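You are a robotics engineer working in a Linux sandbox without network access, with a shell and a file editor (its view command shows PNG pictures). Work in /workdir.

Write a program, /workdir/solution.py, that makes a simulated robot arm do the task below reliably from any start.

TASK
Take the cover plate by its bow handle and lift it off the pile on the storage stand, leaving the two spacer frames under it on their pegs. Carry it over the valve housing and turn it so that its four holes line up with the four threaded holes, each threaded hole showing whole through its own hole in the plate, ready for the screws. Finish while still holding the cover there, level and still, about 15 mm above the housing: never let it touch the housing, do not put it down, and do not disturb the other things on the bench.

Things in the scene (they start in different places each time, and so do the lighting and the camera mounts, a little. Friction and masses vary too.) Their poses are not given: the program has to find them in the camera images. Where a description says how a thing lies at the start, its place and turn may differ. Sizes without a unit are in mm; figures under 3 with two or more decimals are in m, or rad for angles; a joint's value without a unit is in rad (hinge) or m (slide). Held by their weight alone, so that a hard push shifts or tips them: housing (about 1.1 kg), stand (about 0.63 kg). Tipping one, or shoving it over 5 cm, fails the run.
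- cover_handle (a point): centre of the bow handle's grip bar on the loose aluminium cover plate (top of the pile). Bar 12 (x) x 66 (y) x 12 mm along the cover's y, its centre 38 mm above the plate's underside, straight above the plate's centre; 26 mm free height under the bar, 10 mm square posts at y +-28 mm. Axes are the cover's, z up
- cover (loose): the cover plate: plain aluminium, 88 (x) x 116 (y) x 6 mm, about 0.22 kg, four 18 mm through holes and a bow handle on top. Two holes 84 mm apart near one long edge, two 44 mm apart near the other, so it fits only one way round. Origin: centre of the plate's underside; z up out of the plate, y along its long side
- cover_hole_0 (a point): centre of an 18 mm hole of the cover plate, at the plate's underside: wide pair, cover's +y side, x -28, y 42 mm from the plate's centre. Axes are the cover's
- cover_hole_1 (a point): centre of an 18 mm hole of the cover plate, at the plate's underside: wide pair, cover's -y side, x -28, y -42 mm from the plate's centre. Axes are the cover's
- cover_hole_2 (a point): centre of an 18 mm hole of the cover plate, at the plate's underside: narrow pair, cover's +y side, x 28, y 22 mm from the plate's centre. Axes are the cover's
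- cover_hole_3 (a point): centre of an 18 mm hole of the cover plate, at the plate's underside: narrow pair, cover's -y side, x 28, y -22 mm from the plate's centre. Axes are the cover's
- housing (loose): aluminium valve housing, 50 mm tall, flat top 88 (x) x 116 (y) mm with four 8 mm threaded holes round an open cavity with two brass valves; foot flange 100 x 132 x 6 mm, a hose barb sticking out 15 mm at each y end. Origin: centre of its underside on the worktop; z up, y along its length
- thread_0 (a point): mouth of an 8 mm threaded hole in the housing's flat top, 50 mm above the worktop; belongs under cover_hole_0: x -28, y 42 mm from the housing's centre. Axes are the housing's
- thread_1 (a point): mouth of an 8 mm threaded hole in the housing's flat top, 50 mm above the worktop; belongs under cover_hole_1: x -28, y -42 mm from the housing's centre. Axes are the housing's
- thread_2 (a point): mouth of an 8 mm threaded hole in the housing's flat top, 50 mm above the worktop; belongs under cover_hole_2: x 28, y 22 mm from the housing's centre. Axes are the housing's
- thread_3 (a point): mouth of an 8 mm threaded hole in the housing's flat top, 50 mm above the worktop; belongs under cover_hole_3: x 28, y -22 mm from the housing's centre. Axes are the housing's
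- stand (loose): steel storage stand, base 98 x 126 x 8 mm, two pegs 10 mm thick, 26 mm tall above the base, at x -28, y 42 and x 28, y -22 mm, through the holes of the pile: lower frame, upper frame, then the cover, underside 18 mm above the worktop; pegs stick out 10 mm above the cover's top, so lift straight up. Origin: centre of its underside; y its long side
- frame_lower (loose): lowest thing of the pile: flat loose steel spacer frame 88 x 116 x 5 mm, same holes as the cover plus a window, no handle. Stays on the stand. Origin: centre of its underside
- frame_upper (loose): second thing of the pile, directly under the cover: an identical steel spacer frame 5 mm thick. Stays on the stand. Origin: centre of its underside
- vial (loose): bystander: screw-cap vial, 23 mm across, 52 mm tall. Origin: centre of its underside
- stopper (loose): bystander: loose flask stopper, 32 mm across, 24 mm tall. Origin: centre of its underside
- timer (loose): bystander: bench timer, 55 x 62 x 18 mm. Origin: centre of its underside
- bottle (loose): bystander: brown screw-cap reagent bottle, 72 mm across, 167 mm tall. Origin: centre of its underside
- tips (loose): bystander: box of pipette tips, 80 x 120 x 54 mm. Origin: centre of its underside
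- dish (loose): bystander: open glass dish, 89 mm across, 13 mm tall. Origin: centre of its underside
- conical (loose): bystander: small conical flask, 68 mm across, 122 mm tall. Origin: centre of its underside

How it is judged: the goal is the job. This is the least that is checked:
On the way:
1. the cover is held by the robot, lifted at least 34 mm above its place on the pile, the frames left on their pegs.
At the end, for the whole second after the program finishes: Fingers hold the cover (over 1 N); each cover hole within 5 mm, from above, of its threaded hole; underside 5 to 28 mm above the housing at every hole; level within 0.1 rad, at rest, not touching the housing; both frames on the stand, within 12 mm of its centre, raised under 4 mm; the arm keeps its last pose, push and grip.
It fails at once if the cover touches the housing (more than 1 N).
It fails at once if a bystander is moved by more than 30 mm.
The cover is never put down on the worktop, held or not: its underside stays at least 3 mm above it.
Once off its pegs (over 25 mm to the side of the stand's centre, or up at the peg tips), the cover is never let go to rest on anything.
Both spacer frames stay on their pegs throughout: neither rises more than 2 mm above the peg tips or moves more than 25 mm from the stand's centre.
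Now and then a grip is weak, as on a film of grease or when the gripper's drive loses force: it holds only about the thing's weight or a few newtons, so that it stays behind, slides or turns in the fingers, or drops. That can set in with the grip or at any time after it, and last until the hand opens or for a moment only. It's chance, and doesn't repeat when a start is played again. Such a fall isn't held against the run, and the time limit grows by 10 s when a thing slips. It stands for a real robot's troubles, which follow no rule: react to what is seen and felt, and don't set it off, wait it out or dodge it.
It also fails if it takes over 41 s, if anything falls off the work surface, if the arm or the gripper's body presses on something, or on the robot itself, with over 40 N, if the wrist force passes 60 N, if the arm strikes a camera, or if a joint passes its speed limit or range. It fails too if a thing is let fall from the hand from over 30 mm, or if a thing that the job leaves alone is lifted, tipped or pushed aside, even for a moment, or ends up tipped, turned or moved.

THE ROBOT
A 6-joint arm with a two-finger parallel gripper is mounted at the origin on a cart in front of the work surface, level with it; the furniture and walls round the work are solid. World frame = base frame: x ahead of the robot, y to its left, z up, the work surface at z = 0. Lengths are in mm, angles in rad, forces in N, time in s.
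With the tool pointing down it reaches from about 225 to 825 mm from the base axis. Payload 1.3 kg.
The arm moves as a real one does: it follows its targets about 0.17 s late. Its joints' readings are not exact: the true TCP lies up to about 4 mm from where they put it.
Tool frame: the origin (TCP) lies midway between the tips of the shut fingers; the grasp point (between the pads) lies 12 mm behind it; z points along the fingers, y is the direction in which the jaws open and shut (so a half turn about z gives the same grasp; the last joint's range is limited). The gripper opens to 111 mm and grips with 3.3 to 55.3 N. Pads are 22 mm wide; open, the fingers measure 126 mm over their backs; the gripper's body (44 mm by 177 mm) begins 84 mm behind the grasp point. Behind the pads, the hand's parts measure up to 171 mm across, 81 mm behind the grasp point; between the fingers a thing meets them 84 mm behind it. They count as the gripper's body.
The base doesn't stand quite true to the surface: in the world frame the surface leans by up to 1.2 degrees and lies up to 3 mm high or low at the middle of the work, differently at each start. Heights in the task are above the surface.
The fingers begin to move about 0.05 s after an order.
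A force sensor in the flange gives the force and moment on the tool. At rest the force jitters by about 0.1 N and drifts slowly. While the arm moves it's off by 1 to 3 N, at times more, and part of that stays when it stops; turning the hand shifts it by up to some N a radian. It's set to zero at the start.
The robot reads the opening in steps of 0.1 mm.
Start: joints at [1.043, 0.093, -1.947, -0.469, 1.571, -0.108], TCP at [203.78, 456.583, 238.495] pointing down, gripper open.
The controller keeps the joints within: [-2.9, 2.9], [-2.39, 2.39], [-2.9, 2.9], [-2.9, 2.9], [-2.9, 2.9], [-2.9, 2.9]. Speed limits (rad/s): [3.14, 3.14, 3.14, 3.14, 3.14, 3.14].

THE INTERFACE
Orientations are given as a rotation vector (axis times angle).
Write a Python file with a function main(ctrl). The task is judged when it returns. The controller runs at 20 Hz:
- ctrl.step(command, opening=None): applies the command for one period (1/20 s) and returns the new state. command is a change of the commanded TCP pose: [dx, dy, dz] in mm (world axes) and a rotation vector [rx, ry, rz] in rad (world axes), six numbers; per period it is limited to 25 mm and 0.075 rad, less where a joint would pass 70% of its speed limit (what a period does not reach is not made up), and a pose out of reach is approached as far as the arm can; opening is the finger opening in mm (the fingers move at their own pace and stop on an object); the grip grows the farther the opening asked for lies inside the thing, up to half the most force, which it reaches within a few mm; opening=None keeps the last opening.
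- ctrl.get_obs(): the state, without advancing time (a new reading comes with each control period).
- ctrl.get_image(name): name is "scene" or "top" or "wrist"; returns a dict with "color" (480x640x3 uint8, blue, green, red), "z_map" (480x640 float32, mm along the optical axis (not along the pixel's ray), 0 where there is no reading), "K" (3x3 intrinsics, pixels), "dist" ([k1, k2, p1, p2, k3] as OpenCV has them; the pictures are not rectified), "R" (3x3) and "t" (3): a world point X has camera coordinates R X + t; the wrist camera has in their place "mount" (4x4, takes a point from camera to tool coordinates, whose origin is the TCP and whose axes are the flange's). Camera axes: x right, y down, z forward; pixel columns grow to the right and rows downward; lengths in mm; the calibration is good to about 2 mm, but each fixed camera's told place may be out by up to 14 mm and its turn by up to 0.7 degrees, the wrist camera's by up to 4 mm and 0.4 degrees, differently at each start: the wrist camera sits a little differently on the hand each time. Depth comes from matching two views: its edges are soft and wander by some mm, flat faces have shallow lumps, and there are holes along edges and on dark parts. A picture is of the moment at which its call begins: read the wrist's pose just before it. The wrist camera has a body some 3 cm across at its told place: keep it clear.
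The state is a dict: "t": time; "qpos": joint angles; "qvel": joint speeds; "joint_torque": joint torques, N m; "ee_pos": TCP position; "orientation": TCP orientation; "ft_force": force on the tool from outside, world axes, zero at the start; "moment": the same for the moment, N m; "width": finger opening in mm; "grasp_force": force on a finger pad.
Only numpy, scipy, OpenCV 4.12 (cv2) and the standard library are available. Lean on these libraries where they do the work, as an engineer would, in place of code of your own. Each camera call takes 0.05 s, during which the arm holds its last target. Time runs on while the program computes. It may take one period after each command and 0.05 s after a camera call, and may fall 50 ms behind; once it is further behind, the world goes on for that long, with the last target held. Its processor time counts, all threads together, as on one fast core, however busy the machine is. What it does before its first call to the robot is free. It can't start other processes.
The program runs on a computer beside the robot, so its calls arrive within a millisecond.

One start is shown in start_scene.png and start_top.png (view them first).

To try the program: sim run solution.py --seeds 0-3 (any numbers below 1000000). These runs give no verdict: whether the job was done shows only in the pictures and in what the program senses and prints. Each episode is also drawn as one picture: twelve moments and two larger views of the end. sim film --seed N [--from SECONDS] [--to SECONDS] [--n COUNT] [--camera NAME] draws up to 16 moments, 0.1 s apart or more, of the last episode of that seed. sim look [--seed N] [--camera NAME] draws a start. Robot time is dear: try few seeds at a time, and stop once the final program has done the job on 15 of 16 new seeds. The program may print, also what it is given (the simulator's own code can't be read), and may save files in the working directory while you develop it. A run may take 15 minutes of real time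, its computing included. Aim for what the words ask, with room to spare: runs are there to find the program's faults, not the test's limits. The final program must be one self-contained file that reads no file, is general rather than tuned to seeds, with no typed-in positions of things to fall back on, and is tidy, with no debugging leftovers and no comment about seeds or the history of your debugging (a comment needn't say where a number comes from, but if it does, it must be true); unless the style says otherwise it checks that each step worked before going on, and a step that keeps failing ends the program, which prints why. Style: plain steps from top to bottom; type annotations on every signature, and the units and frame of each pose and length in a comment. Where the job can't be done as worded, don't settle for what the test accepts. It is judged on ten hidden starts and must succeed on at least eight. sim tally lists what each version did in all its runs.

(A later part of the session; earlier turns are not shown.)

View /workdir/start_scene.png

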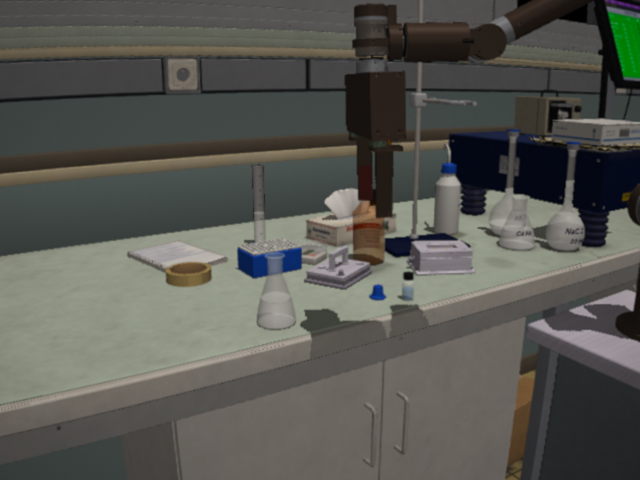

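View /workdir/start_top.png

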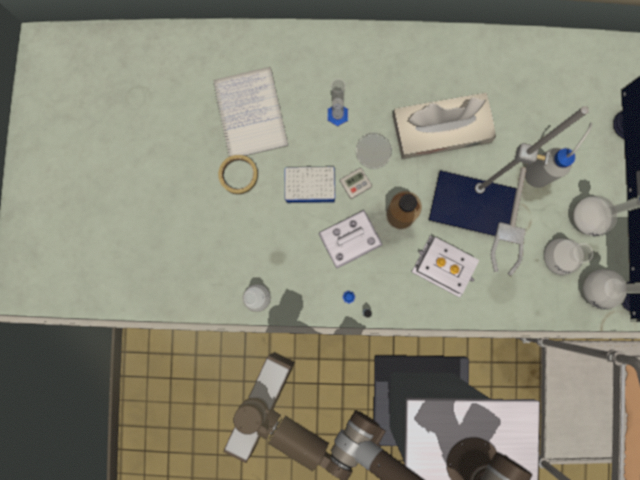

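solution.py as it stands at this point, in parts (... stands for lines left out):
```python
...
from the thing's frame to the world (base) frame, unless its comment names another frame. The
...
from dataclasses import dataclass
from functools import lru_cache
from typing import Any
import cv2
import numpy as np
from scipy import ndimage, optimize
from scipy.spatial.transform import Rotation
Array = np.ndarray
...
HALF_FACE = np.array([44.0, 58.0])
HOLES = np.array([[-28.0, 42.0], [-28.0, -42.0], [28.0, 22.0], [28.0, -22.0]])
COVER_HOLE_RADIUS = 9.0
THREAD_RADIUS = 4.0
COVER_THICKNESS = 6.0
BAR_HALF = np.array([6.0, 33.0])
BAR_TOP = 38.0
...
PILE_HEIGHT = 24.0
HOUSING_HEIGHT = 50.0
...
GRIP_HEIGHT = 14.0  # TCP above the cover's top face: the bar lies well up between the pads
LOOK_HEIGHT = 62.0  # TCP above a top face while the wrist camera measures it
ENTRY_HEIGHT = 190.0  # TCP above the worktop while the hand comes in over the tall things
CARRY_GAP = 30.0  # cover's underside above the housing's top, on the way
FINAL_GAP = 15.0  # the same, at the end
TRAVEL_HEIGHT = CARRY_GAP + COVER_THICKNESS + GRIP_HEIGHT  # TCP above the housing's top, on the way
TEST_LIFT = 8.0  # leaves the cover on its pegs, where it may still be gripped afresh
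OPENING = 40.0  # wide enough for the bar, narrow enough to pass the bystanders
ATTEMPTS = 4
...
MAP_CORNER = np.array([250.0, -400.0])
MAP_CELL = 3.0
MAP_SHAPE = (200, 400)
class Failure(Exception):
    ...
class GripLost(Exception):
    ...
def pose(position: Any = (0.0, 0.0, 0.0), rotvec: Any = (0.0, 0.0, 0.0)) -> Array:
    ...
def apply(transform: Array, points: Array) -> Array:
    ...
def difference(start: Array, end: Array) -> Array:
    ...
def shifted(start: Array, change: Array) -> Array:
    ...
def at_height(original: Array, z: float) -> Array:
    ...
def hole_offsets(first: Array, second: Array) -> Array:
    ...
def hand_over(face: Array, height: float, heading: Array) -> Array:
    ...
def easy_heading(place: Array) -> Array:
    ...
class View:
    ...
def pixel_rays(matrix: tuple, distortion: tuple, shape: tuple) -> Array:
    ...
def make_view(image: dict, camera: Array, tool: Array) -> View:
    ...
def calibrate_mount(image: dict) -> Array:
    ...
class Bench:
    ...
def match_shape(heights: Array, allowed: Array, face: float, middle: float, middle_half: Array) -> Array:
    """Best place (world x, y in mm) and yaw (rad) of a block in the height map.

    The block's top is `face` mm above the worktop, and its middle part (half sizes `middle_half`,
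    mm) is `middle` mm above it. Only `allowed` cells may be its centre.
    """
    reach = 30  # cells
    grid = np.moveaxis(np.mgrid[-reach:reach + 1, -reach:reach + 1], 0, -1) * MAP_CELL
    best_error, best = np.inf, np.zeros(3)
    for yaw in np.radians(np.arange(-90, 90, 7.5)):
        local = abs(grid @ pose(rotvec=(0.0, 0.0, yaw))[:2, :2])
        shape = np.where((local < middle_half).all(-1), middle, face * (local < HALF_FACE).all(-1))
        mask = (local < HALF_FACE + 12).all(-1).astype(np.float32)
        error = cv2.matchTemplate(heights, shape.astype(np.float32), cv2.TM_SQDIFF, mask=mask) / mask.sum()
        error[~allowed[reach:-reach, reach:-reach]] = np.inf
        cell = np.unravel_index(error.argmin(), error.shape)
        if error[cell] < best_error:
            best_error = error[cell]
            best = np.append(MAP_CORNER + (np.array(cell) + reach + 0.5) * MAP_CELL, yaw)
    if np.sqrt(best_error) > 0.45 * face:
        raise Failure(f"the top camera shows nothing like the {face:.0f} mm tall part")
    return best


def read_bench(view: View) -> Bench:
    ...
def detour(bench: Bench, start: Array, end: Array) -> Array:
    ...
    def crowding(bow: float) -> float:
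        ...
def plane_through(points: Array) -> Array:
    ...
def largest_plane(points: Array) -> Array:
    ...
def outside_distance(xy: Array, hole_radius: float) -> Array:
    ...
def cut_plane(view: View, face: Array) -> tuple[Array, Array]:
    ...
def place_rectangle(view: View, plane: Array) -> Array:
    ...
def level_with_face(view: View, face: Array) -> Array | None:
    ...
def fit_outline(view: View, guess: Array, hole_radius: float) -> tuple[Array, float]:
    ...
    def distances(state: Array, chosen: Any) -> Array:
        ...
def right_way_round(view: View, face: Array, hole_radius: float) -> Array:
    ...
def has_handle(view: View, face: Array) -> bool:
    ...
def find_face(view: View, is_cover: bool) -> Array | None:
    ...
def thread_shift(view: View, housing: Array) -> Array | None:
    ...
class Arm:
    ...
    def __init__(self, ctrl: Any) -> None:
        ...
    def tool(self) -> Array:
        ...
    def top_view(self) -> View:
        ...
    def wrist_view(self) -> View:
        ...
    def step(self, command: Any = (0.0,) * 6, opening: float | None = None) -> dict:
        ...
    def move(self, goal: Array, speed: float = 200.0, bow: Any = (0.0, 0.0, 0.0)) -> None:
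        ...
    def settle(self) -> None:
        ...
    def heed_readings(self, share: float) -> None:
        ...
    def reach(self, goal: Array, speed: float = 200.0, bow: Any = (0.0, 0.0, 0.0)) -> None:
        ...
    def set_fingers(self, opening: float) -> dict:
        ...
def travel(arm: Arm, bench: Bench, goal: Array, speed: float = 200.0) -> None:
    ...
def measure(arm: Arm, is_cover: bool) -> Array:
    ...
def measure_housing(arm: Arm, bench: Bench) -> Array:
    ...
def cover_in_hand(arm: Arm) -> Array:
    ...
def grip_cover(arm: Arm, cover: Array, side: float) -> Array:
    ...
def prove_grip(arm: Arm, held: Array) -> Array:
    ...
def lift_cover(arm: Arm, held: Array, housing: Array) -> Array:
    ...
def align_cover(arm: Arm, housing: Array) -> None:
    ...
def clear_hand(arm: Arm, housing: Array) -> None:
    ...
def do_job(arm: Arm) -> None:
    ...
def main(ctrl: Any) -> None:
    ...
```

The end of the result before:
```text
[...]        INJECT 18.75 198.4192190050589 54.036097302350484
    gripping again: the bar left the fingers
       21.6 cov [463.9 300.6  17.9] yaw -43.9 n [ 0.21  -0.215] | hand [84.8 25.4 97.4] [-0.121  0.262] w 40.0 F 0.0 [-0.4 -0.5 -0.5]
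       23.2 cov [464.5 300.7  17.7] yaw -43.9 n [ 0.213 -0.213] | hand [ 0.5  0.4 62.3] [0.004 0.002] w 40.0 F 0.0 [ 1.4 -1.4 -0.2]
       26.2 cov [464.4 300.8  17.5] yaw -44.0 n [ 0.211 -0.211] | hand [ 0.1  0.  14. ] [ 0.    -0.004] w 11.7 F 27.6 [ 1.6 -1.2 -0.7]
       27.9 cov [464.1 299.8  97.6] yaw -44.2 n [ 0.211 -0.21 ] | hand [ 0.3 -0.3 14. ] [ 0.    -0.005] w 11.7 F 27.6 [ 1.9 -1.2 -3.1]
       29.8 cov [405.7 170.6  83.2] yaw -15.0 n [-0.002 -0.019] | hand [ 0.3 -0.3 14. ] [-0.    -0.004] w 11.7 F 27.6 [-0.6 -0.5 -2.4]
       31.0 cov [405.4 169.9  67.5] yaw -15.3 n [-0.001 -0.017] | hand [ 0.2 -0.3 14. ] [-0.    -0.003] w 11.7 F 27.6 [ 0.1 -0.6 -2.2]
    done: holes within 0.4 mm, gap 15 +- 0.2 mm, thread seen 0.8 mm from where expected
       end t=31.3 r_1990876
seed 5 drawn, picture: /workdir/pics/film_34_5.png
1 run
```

```bash
cd /workdir; sed -n 1,60p solution.py; echo ...; sed -n '/the arm$/,$p' solution.py; awk 'length>120' solution.py
```

View /workdir/pics/film_34_5.png

```text
"""Lift the cover plate off its pile and hold it, holes aligned, above the valve housing.

Lengths are in mm, angles in rad, forces in N, times in s. A pose is a 4x4 matrix taking points
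from the thing's frame to the world (base) frame, unless its comment names another frame. The
frames of the cover and the housing have the task's axes, but their origin is the centre of the
TOP face, which is what the cameras see.
"""
from dataclasses import dataclass
from functools import lru_cache
from typing import Any

import cv2
import numpy as np
from scipy import ndimage, optimize
from scipy.spatial.transform import Rotation

Array = np.ndarray

# The parts: mm, in the part's own frame.
HALF_FACE = np.array([44.0, 58.0])
HOLES = np.array([[-28.0, 42.0], [-28.0, -42.0], [28.0, 22.0], [28.0, -22.0]])
COVER_HOLE_RADIUS = 9.0
THREAD_RADIUS = 4.0
COVER_THICKNESS = 6.0
BAR_HALF = np.array([6.0, 33.0])
BAR_TOP = 38.0
# Heights of the top faces: mm above the worktop.
PILE_HEIGHT = 24.0
HOUSING_HEIGHT = 50.0

# The plan: mm.
GRIP_HEIGHT = 14.0  # TCP above the cover's top face: the bar lies well up between the pads
LOOK_HEIGHT = 62.0  # TCP above a top face while the wrist camera measures it
ENTRY_HEIGHT = 190.0  # TCP above the worktop while the hand comes in over the tall things
CARRY_GAP = 30.0  # cover's underside above the housing's top, on the way
FINAL_GAP = 15.0  # the same, at the end
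TRAVEL_HEIGHT = CARRY_GAP + COVER_THICKNESS + GRIP_HEIGHT  # TCP above the housing's top, on the way
TEST_LIFT = 8.0  # leaves the cover on its pegs, where it may still be gripped afresh
OPENING = 40.0  # wide enough for the bar, narrow enough to pass the bystanders
ATTEMPTS = 4

# The top camera's height map: world x, y in mm.
MAP_CORNER = np.array([250.0, -400.0])
MAP_CELL = 3.0
MAP_SHAPE = (200, 400)


class Failure(Exception):
    """A step failed and trying again will not help."""


class GripLost(Exception):
    """The cover is not in the fingers (any more), and must be found and gripped again."""


# ---------------------------------------------------------------- poses

def pose(position: Any = (0.0, 0.0, 0.0), rotvec: Any = (0.0, 0.0, 0.0)) -> Array:
    """Pose from a position (mm) and a rotation vector (rad), both in the parent frame."""
    result = np.eye(4)
...
# ---------------------------------------------------------------- the arm

class Arm:
    """Smooth, guarded moves of the TCP, and the cameras."""

    def __init__(self, ctrl: Any) -> None:
        self.ctrl = ctrl
        self.target = self.tool()  # the TCP's commanded pose
        self.mount = calibrate_mount(ctrl.get_image("wrist"))  # wrist camera's pose in the tool frame
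        self.holding = False

    def tool(self) -> Array:
        """The TCP's pose by the joints' readings."""
        state = self.ctrl.get_obs()
        return pose(state["ee_pos"], state["orientation"])

    def top_view(self) -> View:
        """A picture from the fixed camera above the bench."""
        image = self.ctrl.get_image("top")
        world_to_camera = np.vstack([np.column_stack([image["R"], image["t"]]), (0, 0, 0, 1)])
        return make_view(image, np.linalg.inv(world_to_camera), self.tool())

    def wrist_view(self) -> View:
        """A picture from the camera on the hand."""
        tool = self.tool()
        return make_view(self.ctrl.get_image("wrist"), tool @ self.mount, tool)

    def step(self, command: Any = (0.0,) * 6, opening: float | None = None) -> dict:
        """One control period (command in mm and rad, world axes; opening in mm)."""
        state = self.ctrl.step(np.array(command), opening)
        if np.linalg.norm(state["ft_force"]) > 25:
            self.ctrl.step(difference(self.target, self.tool()))
            raise Failure("the hand ran into something")
        if self.holding and state["width"] < BAR_HALF[0]:
            raise GripLost("the bar left the fingers")
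        return state

    def move(self, goal: Array, speed: float = 200.0, bow: Any = (0.0, 0.0, 0.0)) -> None:
        """Minimum-jerk move to a TCP pose at a mean `speed` (mm/s), bowed by `bow` (mm, world)."""
        start, change = self.target, difference(self.target, goal)
        length, angle = np.linalg.norm(change[:3]), np.linalg.norm(change[3:])
        seconds = 0.25 + max(length / speed, np.sqrt(length / 130), angle / 0.7)  # sharper starts make the arm ring
        for time in np.linspace(0, 1, int(seconds * 20) + 1)[1:]:
            share = time ** 3 * (10 - 15 * time + 6 * time ** 2)
            waypoint = pose(4 * share * (1 - share) * np.array(bow)) @ shifted(start, share * change)
            command, self.target = difference(self.target, waypoint), waypoint
            self.step(command)

    def settle(self) -> None:
        """Wait until the arm has caught up with its target and stands still."""
        calm = 0
        for _ in range(30):
            calm = calm + 1 if abs(self.step()["qvel"]).max() < 0.015 else 0
            if calm >= 3:
                return

    def heed_readings(self, share: float) -> None:
        """Have the next move make up this share of what the arm is short of its target.

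        Friction leaves the arm a mm or two short either way; making all of that up would hunt.
        """
        self.target = shifted(self.target, share * difference(self.target, self.tool()))

    def reach(self, goal: Array, speed: float = 200.0, bow: Any = (0.0, 0.0, 0.0)) -> None:
        """Move to a TCP pose and stop there; make up what the readings say is still missing."""
        self.move(goal, speed, bow)
        self.settle()
        missing = difference(self.tool(), goal)
        if np.linalg.norm(missing[:3]) > 25 or np.linalg.norm(missing[3:]) > 0.15:
            raise Failure("the arm cannot reach its goal")
        if np.linalg.norm(missing[:3]) > 3:
            self.heed_readings(1.0 if np.linalg.norm(missing[:3]) > 5 else 0.6)
            self.move(goal, speed)
            self.settle()

    def set_fingers(self, opening: float) -> dict:
        """Order an opening (mm) and wait until the fingers stop."""
        widths = []
        for _ in range(50):
            state = self.step(opening=opening)
            widths.append(state["width"])
            if len(widths) > 4 and np.ptp(widths[-3:]) < 0.15:
                break
        return state


# ---------------------------------------------------------------- the steps of the job

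def travel(arm: Arm, bench: Bench, goal: Array, speed: float = 200.0) -> None:
    """Go to a TCP pose, round the tall things."""
    arm.reach(goal, speed, detour(bench, arm.target, goal))


def measure(arm: Arm, is_cover: bool) -> Array:
    """Pose of the cover or the housing below the hand, which backs off for a wider view if it must."""
    for _ in range(3):
        face = find_face(arm.wrist_view(), is_cover)
        if face is not None:
            return face
        arm.reach(pose((0.0, 0.0, 35.0)) @ arm.target)
    raise Failure(f"the wrist camera does not find the {'cover' if is_cover else 'housing'}")


def measure_housing(arm: Arm, bench: Bench) -> Array:
    """The housing's pose, seen from right above it with the hand turned as it will be at the end.

    So the errors of the camera's mount and of the joints are the same then as now, and cancel.
    """
    heading = easy_heading(bench.housing)
    travel(arm, bench, hand_over(bench.housing, TRAVEL_HEIGHT, heading))
    housing = measure(arm, is_cover=False)
    arm.reach(hand_over(housing, TRAVEL_HEIGHT, heading))
    return measure(arm, is_cover=False)


def cover_in_hand(arm: Arm) -> Array:
    """The held cover's pose in the tool frame."""
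    for _ in range(3):
        view = arm.wrist_view()
        cover = find_face(view, is_cover=True)
        if cover is not None:
            return np.linalg.inv(view.tool) @ cover
        arm.settle()
    raise Failure("the fingers hold something, but the wrist camera does not show the cover")


def grip_cover(arm: Arm, cover: Array, side: float) -> Array:
    """Take the cover by its bar, the camera over its +y or -y end (`side`).

    Returns the cover's pose in the tool frame.
    """
    if cover[2, 2] < np.cos(0.8):
        raise Failure("the cover stands too steeply to be taken by its handle")
    heading = side * cover[:3, 1]
    arm.reach(hand_over(cover, LOOK_HEIGHT, heading))
    cover = measure(arm, is_cover=True)
    grip = hand_over(cover, GRIP_HEIGHT, heading)
    # End on an upward move: the joints' slack is then taken up before the cover is on the hand.
    arm.move(hand_over(cover, GRIP_HEIGHT - 5, heading), speed=70.0)
    arm.settle()
    arm.reach(grip, speed=20.0)

    state = arm.set_fingers(0.0)
    if abs(state["width"] - 2 * BAR_HALF[0]) > 3 or state["grasp_force"] < 15:
        raise GripLost(f"the fingers shut to {state['width']:.1f} mm with {state['grasp_force']:.1f} N")
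    arm.holding = True
    return cover_in_hand(arm)


def prove_grip(arm: Arm, held: Array) -> Array:
    """Lift the cover a little on its pegs; if it lags behind the hand, set it back for a new grip.

    `held` and the result are the cover's pose in the tool frame, before and after.
    """
    arm.reach(pose((0.0, 0.0, TEST_LIFT)) @ arm.target, speed=25.0)
    now = cover_in_hand(arm)
    lag = -hole_offsets(now, held)[:, 2].min()
    if lag > 2:
        arm.reach(pose((0.0, 0.0, min(lag + 1 - TEST_LIFT, 0.0))) @ arm.target, speed=25.0)
        raise GripLost(f"the cover lagged {lag:.1f} mm behind the hand")
    return now


def lift_cover(arm: Arm, held: Array, housing: Array) -> Array:
    """Lift straight up until the whole cover is well above the housing's top.

    `held` and the result are the cover's pose in the tool frame, before and after.
    """
    corners = np.array([(x, y, -1) for x in (-1, 1) for y in (-1, 1)]) * (*HALF_FACE, COVER_THICKNESS)
    for _ in range(5):
        shortfall = CARRY_GAP - apply(np.linalg.inv(housing) @ arm.tool() @ held, corners)[:, 2].min()
        if shortfall < 5:
            return held
        arm.reach(pose(shortfall * housing[:3, 2]) @ arm.target, speed=80.0)
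        held = cover_in_hand(arm)
    raise Failure("the cover does not rise with the hand")


def align_cover(arm: Arm, housing: Array) -> None:
    """Bring the cover down to its place, and correct until it is seen to stay there."""
    held = cover_in_hand(arm)
    for _ in range(8):
        goal = housing @ pose((0.0, 0.0, FINAL_GAP + COVER_THICKNESS))
        arm.heed_readings(0.6)
        arm.reach(goal @ np.linalg.inv(held), speed=40.0)
        held = cover_in_hand(arm)
        offsets = hole_offsets(arm.tool() @ held, goal)
        aside, off_height = np.hypot(*offsets[:, :2].T).max(), abs(offsets[:, 2]).max()
        if aside > 1.5 or off_height > 2.5:
            continue
        shift = thread_shift(arm.wrist_view(), housing)
        arm.step()
        if shift is None:
            raise Failure("no threaded hole shows through the cover")
        if np.linalg.norm(shift) < 2:
            print(f"done: holes within {aside:.1f} mm, gap {FINAL_GAP:.0f} +- {off_height:.1f} mm, "
                  f"thread seen {np.linalg.norm(shift):.1f} mm from where expected")
            return
        housing = housing @ pose((*shift, 0.0))
    raise Failure(f"the cover does not settle in place ({aside:.1f} mm aside, {off_height:.1f} mm off height)")


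def clear_hand(arm: Arm, housing: Array) -> None:
    """After a failed grip: open the hand and lift it to where it can look for the cover."""
    arm.holding = False
    arm.settle()
    arm.set_fingers(OPENING)
    arm.reach(at_height(arm.target, housing[2, 3] + COVER_THICKNESS + LOOK_HEIGHT))


def do_job(arm: Arm) -> None:
    """The whole job; raises Failure if a step cannot be done."""
    # 1. Find both parts roughly, from above.
    arm.step(opening=OPENING)
    bench = read_bench(arm.top_view())

    # 2. Come in over the nearer part. From there on the hand stays low, under what hangs overhead.
    nearer = min(bench.cover, bench.housing, key=lambda part: np.linalg.norm(part[:2, 3] - arm.target[:2, 3]))
    entry = hand_over(nearer, 0.0, easy_heading(nearer))
    arm.reach(at_height(entry, ENTRY_HEIGHT), speed=250.0)
    arm.move(at_height(entry, HOUSING_HEIGHT + TRAVEL_HEIGHT))

    # 3. Measure the housing.
    housing = measure_housing(arm, bench)
    side = np.sign(arm.target[:3, 0] @ housing[:3, 1])  # +1: the camera is over the housing's +y end

    # 4. Go to the pile and measure the cover.
    over_pile = hand_over(bench.cover, 0.0, easy_heading(bench.cover))
    travel(arm, bench, at_height(over_pile, HOUSING_HEIGHT + TRAVEL_HEIGHT))
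    cover = on_pile = measure(arm, is_cover=True)

    # 5. Grip, lift, carry and align the cover; if it slips away, find it and start again.
    over_housing = housing @ pose((0.0, 0.0, CARRY_GAP + COVER_THICKNESS))
    for _ in range(ATTEMPTS):
        try:
            held = grip_cover(arm, cover, side)
            if abs(hole_offsets(cover, on_pile)).max() < COVER_HOLE_RADIUS:  # only there may it be let go
                held = prove_grip(arm, held)
            held = lift_cover(arm, held, housing)
            travel(arm, bench, over_housing @ np.linalg.inv(held), speed=150.0)
            align_cover(arm, housing)
            return
        except GripLost as reason:
            print(f"gripping again: {reason}")
            clear_hand(arm, housing)
            cover = measure(arm, is_cover=True)
    raise Failure(f"the cover slipped away {ATTEMPTS} times")


def main(ctrl: Any) -> None:
    try:
        do_job(Arm(ctrl))
    except Failure as reason:
        print(f"stopped: {reason}")
```

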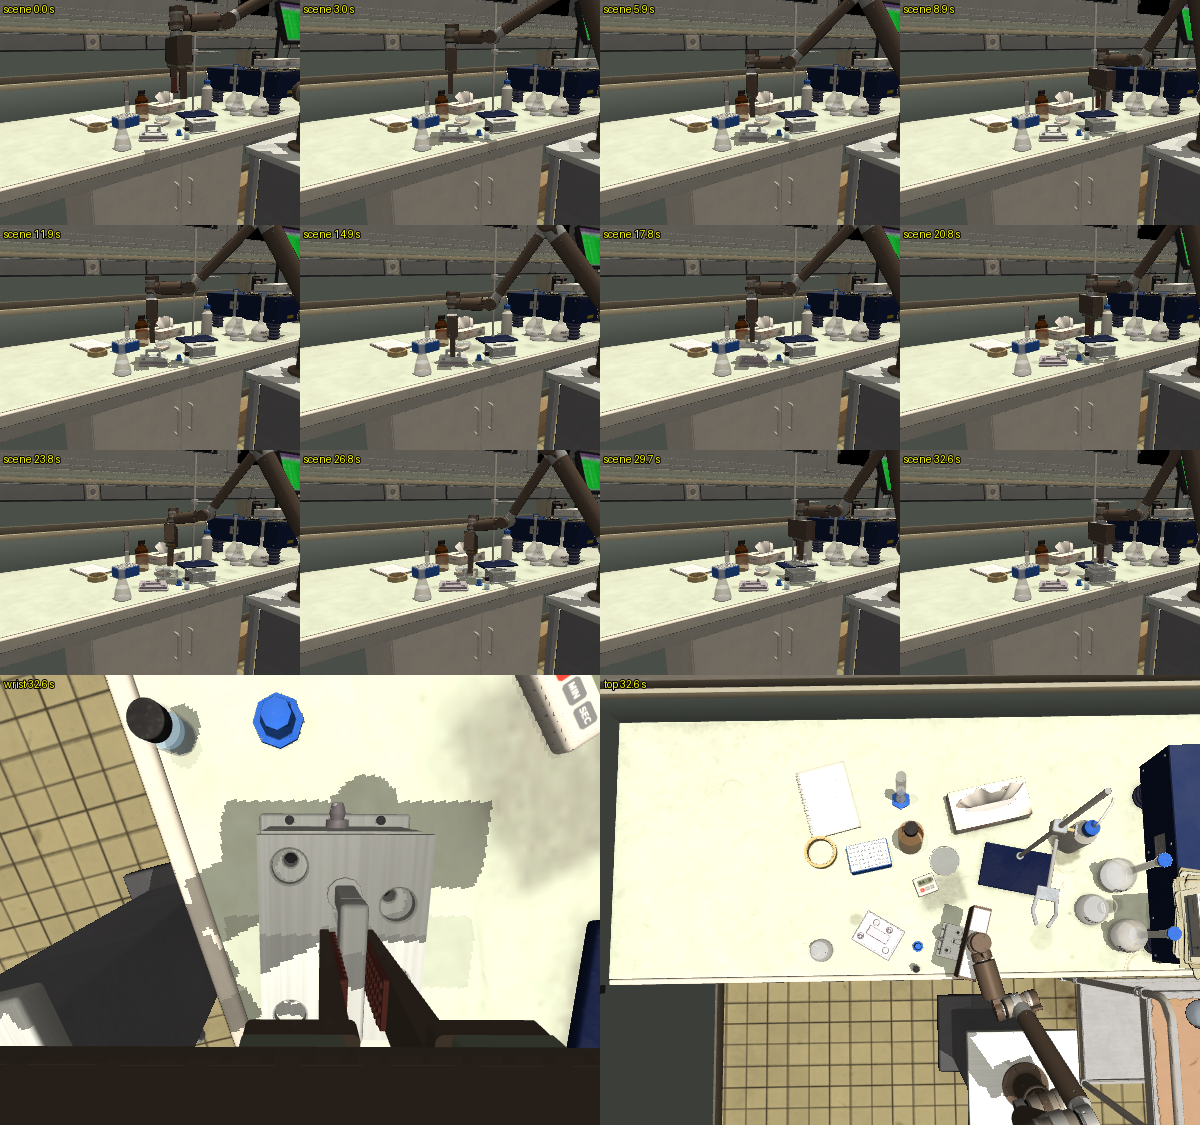

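```bash
cd /workdir; sed -i 's/> 0.45 \* face:/> 0.65 * face:/; s/TCP pose at a mean `speed` (mm\/s), bowed/TCP pose at a mean of up to `speed` (mm\/s), bowed/' solution.py; sim run solution.py --seeds 1000-1007
```

```text
seed 1000: ran (21.23 s, 2.23 s of it while the program computed)
  peaks (forces smoothed over 0.04 s; joint_speed as a share of its limit): {'wrist_N': 2.11, 'joint_speed': 0.39}
  printed:
    done: holes within 0.2 mm, gap 15 +- 0.0 mm, thread seen 0.6 mm from where expected
seed 1001: ran (21.0 s, 2.4 s of it while the program computed)
  peaks (forces smoothed over 0.04 s; joint_speed as a share of its limit): {'wrist_N': 3.35, 'joint_speed': 0.44}
  printed:
    done: holes within 1.0 mm, gap 15 +- 0.6 mm, thread seen 0.8 mm from where expected
seed 1002: ran (21.76 s, 2.41 s of it while the program computed)
  peaks (forces smoothed over 0.04 s; joint_speed as a share of its limit): {'wrist_N': 3.23, 'joint_speed': 0.27}
  printed:
    done: holes within 0.1 mm, gap 15 +- 0.1 mm, thread seen 1.0 mm from where expected
seed 1003: ran (20.92 s, 2.47 s of it while the program computed)
  peaks (forces smoothed over 0.04 s; joint_speed as a share of its limit): {'wrist_N': 2.96, 'joint_speed': 0.36}
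  printed:
    done: holes within 0.7 mm, gap 15 +- 0.5 mm, thread seen 0.6 mm from where expected
seed 1004: ran (21.23 s, 2.48 s of it while the program computed)
  peaks (forces smoothed over 0.04 s; joint_speed as a share of its limit): {'wrist_N': 3.42, 'joint_speed': 0.29}
  printed:
    done: holes within 0.3 mm, gap 15 +- 0.3 mm, thread seen 1.0 mm from where expected
seed 1005: ran (28.77 s, 2.37 s of it while the program computed)
  peaks (forces smoothed over 0.04 s; joint_speed as a share of its limit): {'wrist_N': 2.05, 'joint_speed': 0.33}
  printed:
    gripping again: the cover lagged 8.5 mm behind the hand
    done: holes within 0.4 mm, gap 15 +- 0.3 mm, thread seen 0.8 mm from where expected
seed 1006: ran (22.21 s, 2.36 s of it while the program computed)
  peaks (forces smoothed over 0.04 s; joint_speed as a share of its limit): {'wrist_N': 3.26, 'joint_speed': 0.24}
  printed:
    done: holes within 0.3 mm, gap 15 +- 0.3 mm, thread seen 0.4 mm from where expected
seed 1007: ran (23.05 s, 2.1 s of it while the program computed)
  peaks (forces smoothed over 0.04 s; joint_speed as a share of its limit): {'wrist_N': 3.49, 'joint_speed': 0.19}
  printed:
    done: holes within 0.7 mm, gap 15 +- 0.1 mm, thread seen 0.8 mm from where expected
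seed 1000 drawn, picture: /workdir/pics/film_42_1000.png
seed 1001 drawn, picture: /workdir/pics/film_42_1001.png
seed 1002 drawn, picture: /workdir/pics/film_42_1002.png
seed 1003 drawn, picture: /workdir/pics/film_42_1003.png
seed 1004 drawn, picture: /workdir/pics/film_42_1004.png
seed 1005 drawn, picture: /workdir/pics/film_42_1005.png
seed 1006 drawn, picture: /workdir/pics/film_42_1006.png
seed 1007 drawn, picture: /workdir/pics/film_42_1007.png
8 run
```

```bash
cd /workdir; sim run solution.py --seeds 1008-1015 | grep -v drawn; python3 -c "
import cv2,glob,numpy as np
for n,r in (('m',range(1000,1008)),('m2',range(1008,1016))):
    ims=[]
    for s in r:
        I=cv2.imread(glob.glob(f'pics/film_*_{s}.png')[0])[675:];J=np.hstack([I[90:400,170:520],cv2.resize(I[110:340,780:1110],(445,310))]);cv2.putText(J,str(s),(3,20),0,.7,(0,0,255),2);ims.append(J)
    cv2.imwrite(n+'.png',np.vstack([np.hstack(ims[i:i+2]) for i in range(0,8,2)]))"; sim tally
```

View /workdir/m.png

View /workdir/m2.png

```text
seed 1008: ran (22.97 s, 3.37 s of it while the program computed)
  peaks (forces smoothed over 0.04 s; joint_speed as a share of its limit): {'wrist_N': 2.97, 'joint_speed': 0.59}
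  printed:
    done: holes within 0.0 mm, gap 15 +- 0.5 mm, thread seen 0.9 mm from where expected
seed 1009: ran (21.72 s, 2.88 s of it while the program computed)
  peaks (forces smoothed over 0.04 s; joint_speed as a share of its limit): {'wrist_N': 2.44, 'joint_speed': 0.23}
  printed:
    done: holes within 0.9 mm, gap 15 +- 0.3 mm, thread seen 1.0 mm from where expected
seed 1010: ran (21.51 s, 2.41 s of it while the program computed)
  peaks (forces smoothed over 0.04 s; joint_speed as a share of its limit): {'wrist_N': 3.32, 'joint_speed': 0.41}
  printed:
    done: holes within 1.3 mm, gap 15 +- 0.7 mm, thread seen 0.8 mm from where expected
seed 1011: ran (21.97 s, 2.02 s of it while the program computed)
  peaks (forces smoothed over 0.04 s; joint_speed as a share of its limit): {'wrist_N': 3.66, 'joint_speed': 0.47}
  printed:
    done: holes within 0.6 mm, gap 15 +- 0.1 mm, thread seen 0.3 mm from where expected
seed 1012: ran (21.89 s, 2.69 s of it while the program computed)
  peaks (forces smoothed over 0.04 s; joint_speed as a share of its limit): {'wrist_N': 3.46, 'joint_speed': 0.29}
  printed:
    done: holes within 0.4 mm, gap 15 +- 0.3 mm, thread seen 0.8 mm from where expected
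seed 1013: ran (20.91 s, 2.26 s of it while the program computed)
  peaks (forces smoothed over 0.04 s; joint_speed as a share of its limit): {'wrist_N': 2.79, 'joint_speed': 0.22}
  printed:
    done: holes within 0.3 mm, gap 15 +- 0.2 mm, thread seen 0.3 mm from where expected
seed 1014: ran (22.42 s, 1.97 s of it while the program computed)
  peaks (forces smoothed over 0.04 s; joint_speed as a share of its limit): {'wrist_N': 3.01, 'joint_speed': 0.33}
  printed:
    done: holes within 0.1 mm, gap 15 +- 0.1 mm, thread seen 0.7 mm from where expected
seed 1015: ran (22.65 s, 2.35 s of it while the program computed)
  peaks (forces smoothed over 0.04 s; joint_speed as a share of its limit): {'wrist_N': 2.24, 'joint_speed': 0.39}
  printed:
    done: holes within 0.6 mm, gap 15 +- 0.3 mm, thread seen 0.6 mm from where expected
8 run
versions 1-1: 1 runs
version 2, probe1.py: 1 runs, on seeds 4; peak wrist force 2 N, highest fall 0 mm, largest shift of a thing to be left alone 0 mm
version 3, probe0.py: 12 runs, on seeds 0-11; peak wrist force 2 N, highest fall 0 mm, largest shift of a thing to be left alone 0 mm
version 4, dev.py: 10 runs, on seeds 0-9; peak wrist force 4 N, highest fall 0 mm, largest shift of a thing to be left alone 0 mm
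version 5, dev.py: 3 runs, on seeds 36,40,68; peak wrist force 3 N, highest fall 0 mm, largest shift of a thing to be left alone 1 mm
version 6, devA.py: 1 runs, on seeds 3; peak wrist force 4 N, highest fall 19 mm, largest shift of a thing to be left alone 65 mm
version 7, devB.py: 1 runs, on seeds 2; peak wrist force 4 N, highest fall 8 mm, largest shift of a thing to be left alone 0 mm
version 8, devC.py: 1 runs, on seeds 6; peak wrist force 3 N, highest fall 23 mm, largest shift of a thing to be left alone 0 mm
version 9, devD.py: 1 runs, on seeds 4; peak wrist force 4 N, highest fall 14 mm, largest shift of a thing to be left alone 0 mm
version 10, devA.py: 1 runs, on seeds 3; peak wrist force 4 N, highest fall 18 mm, largest shift of a thing to be left alone 48 mm
version 11, devD.py: 1 runs, on seeds 4; peak wrist force 4 N, highest fall 23 mm, largest shift of a thing to be left alone 0 mm
version 12, devE.py: 1 runs, on seeds 5; peak wrist force 3 N, highest fall 30 mm, largest shift of a thing to be left alone 0 mm
version 13, solution.py as it stands: 16 runs, on seeds 1000-1015; peak wrist force 4 N, highest fall 0 mm, largest shift of a thing to be left alone 1 mm
```

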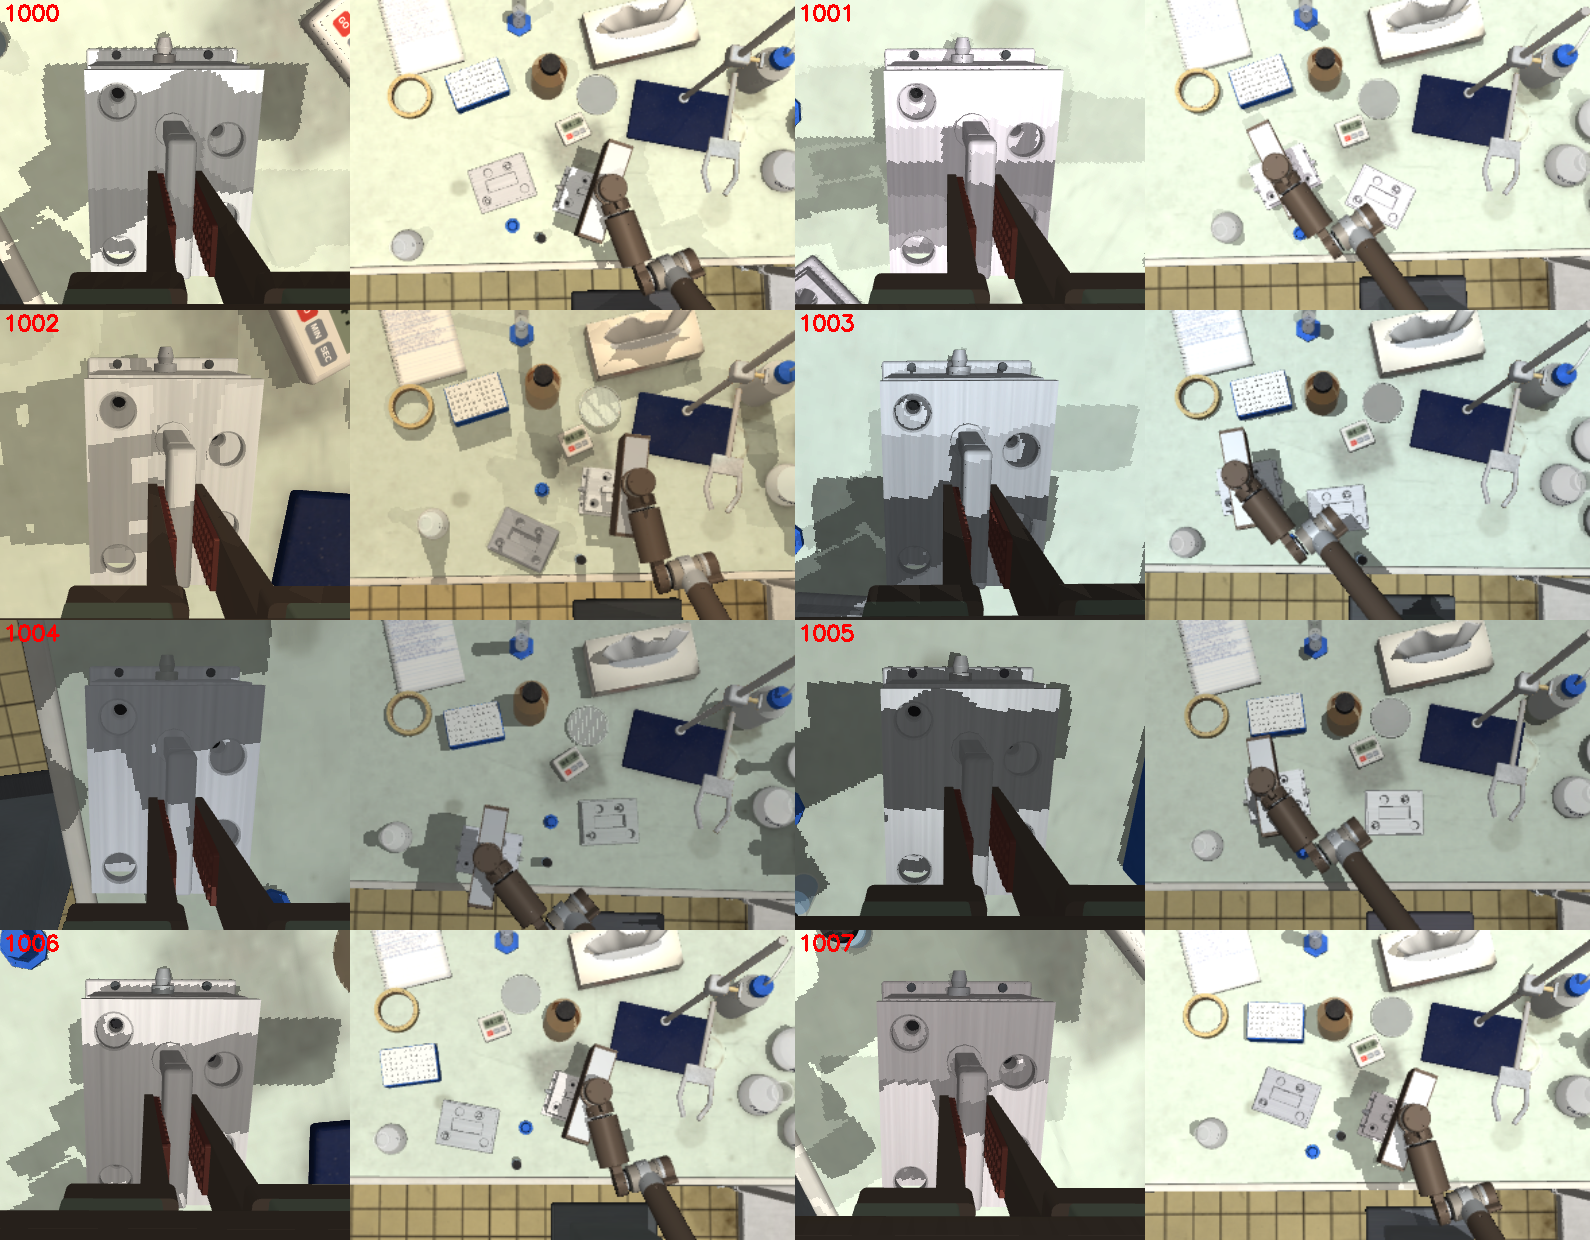

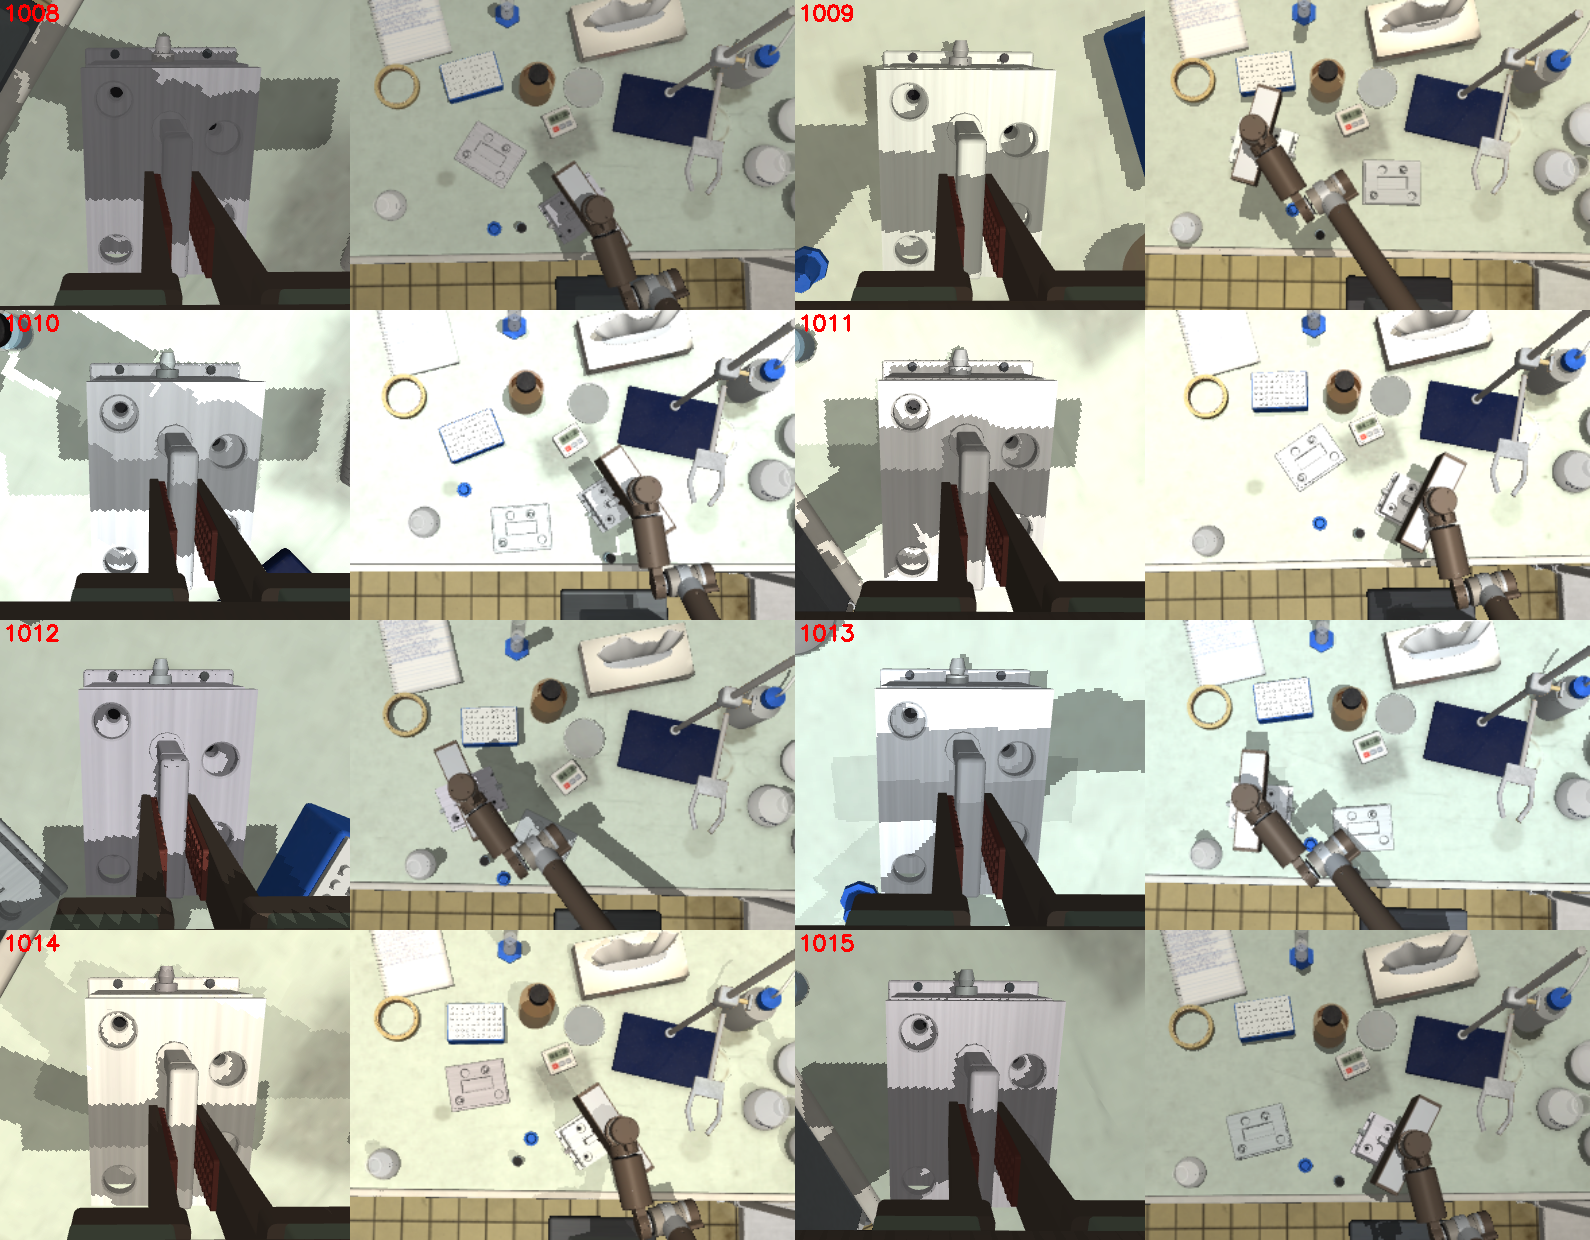

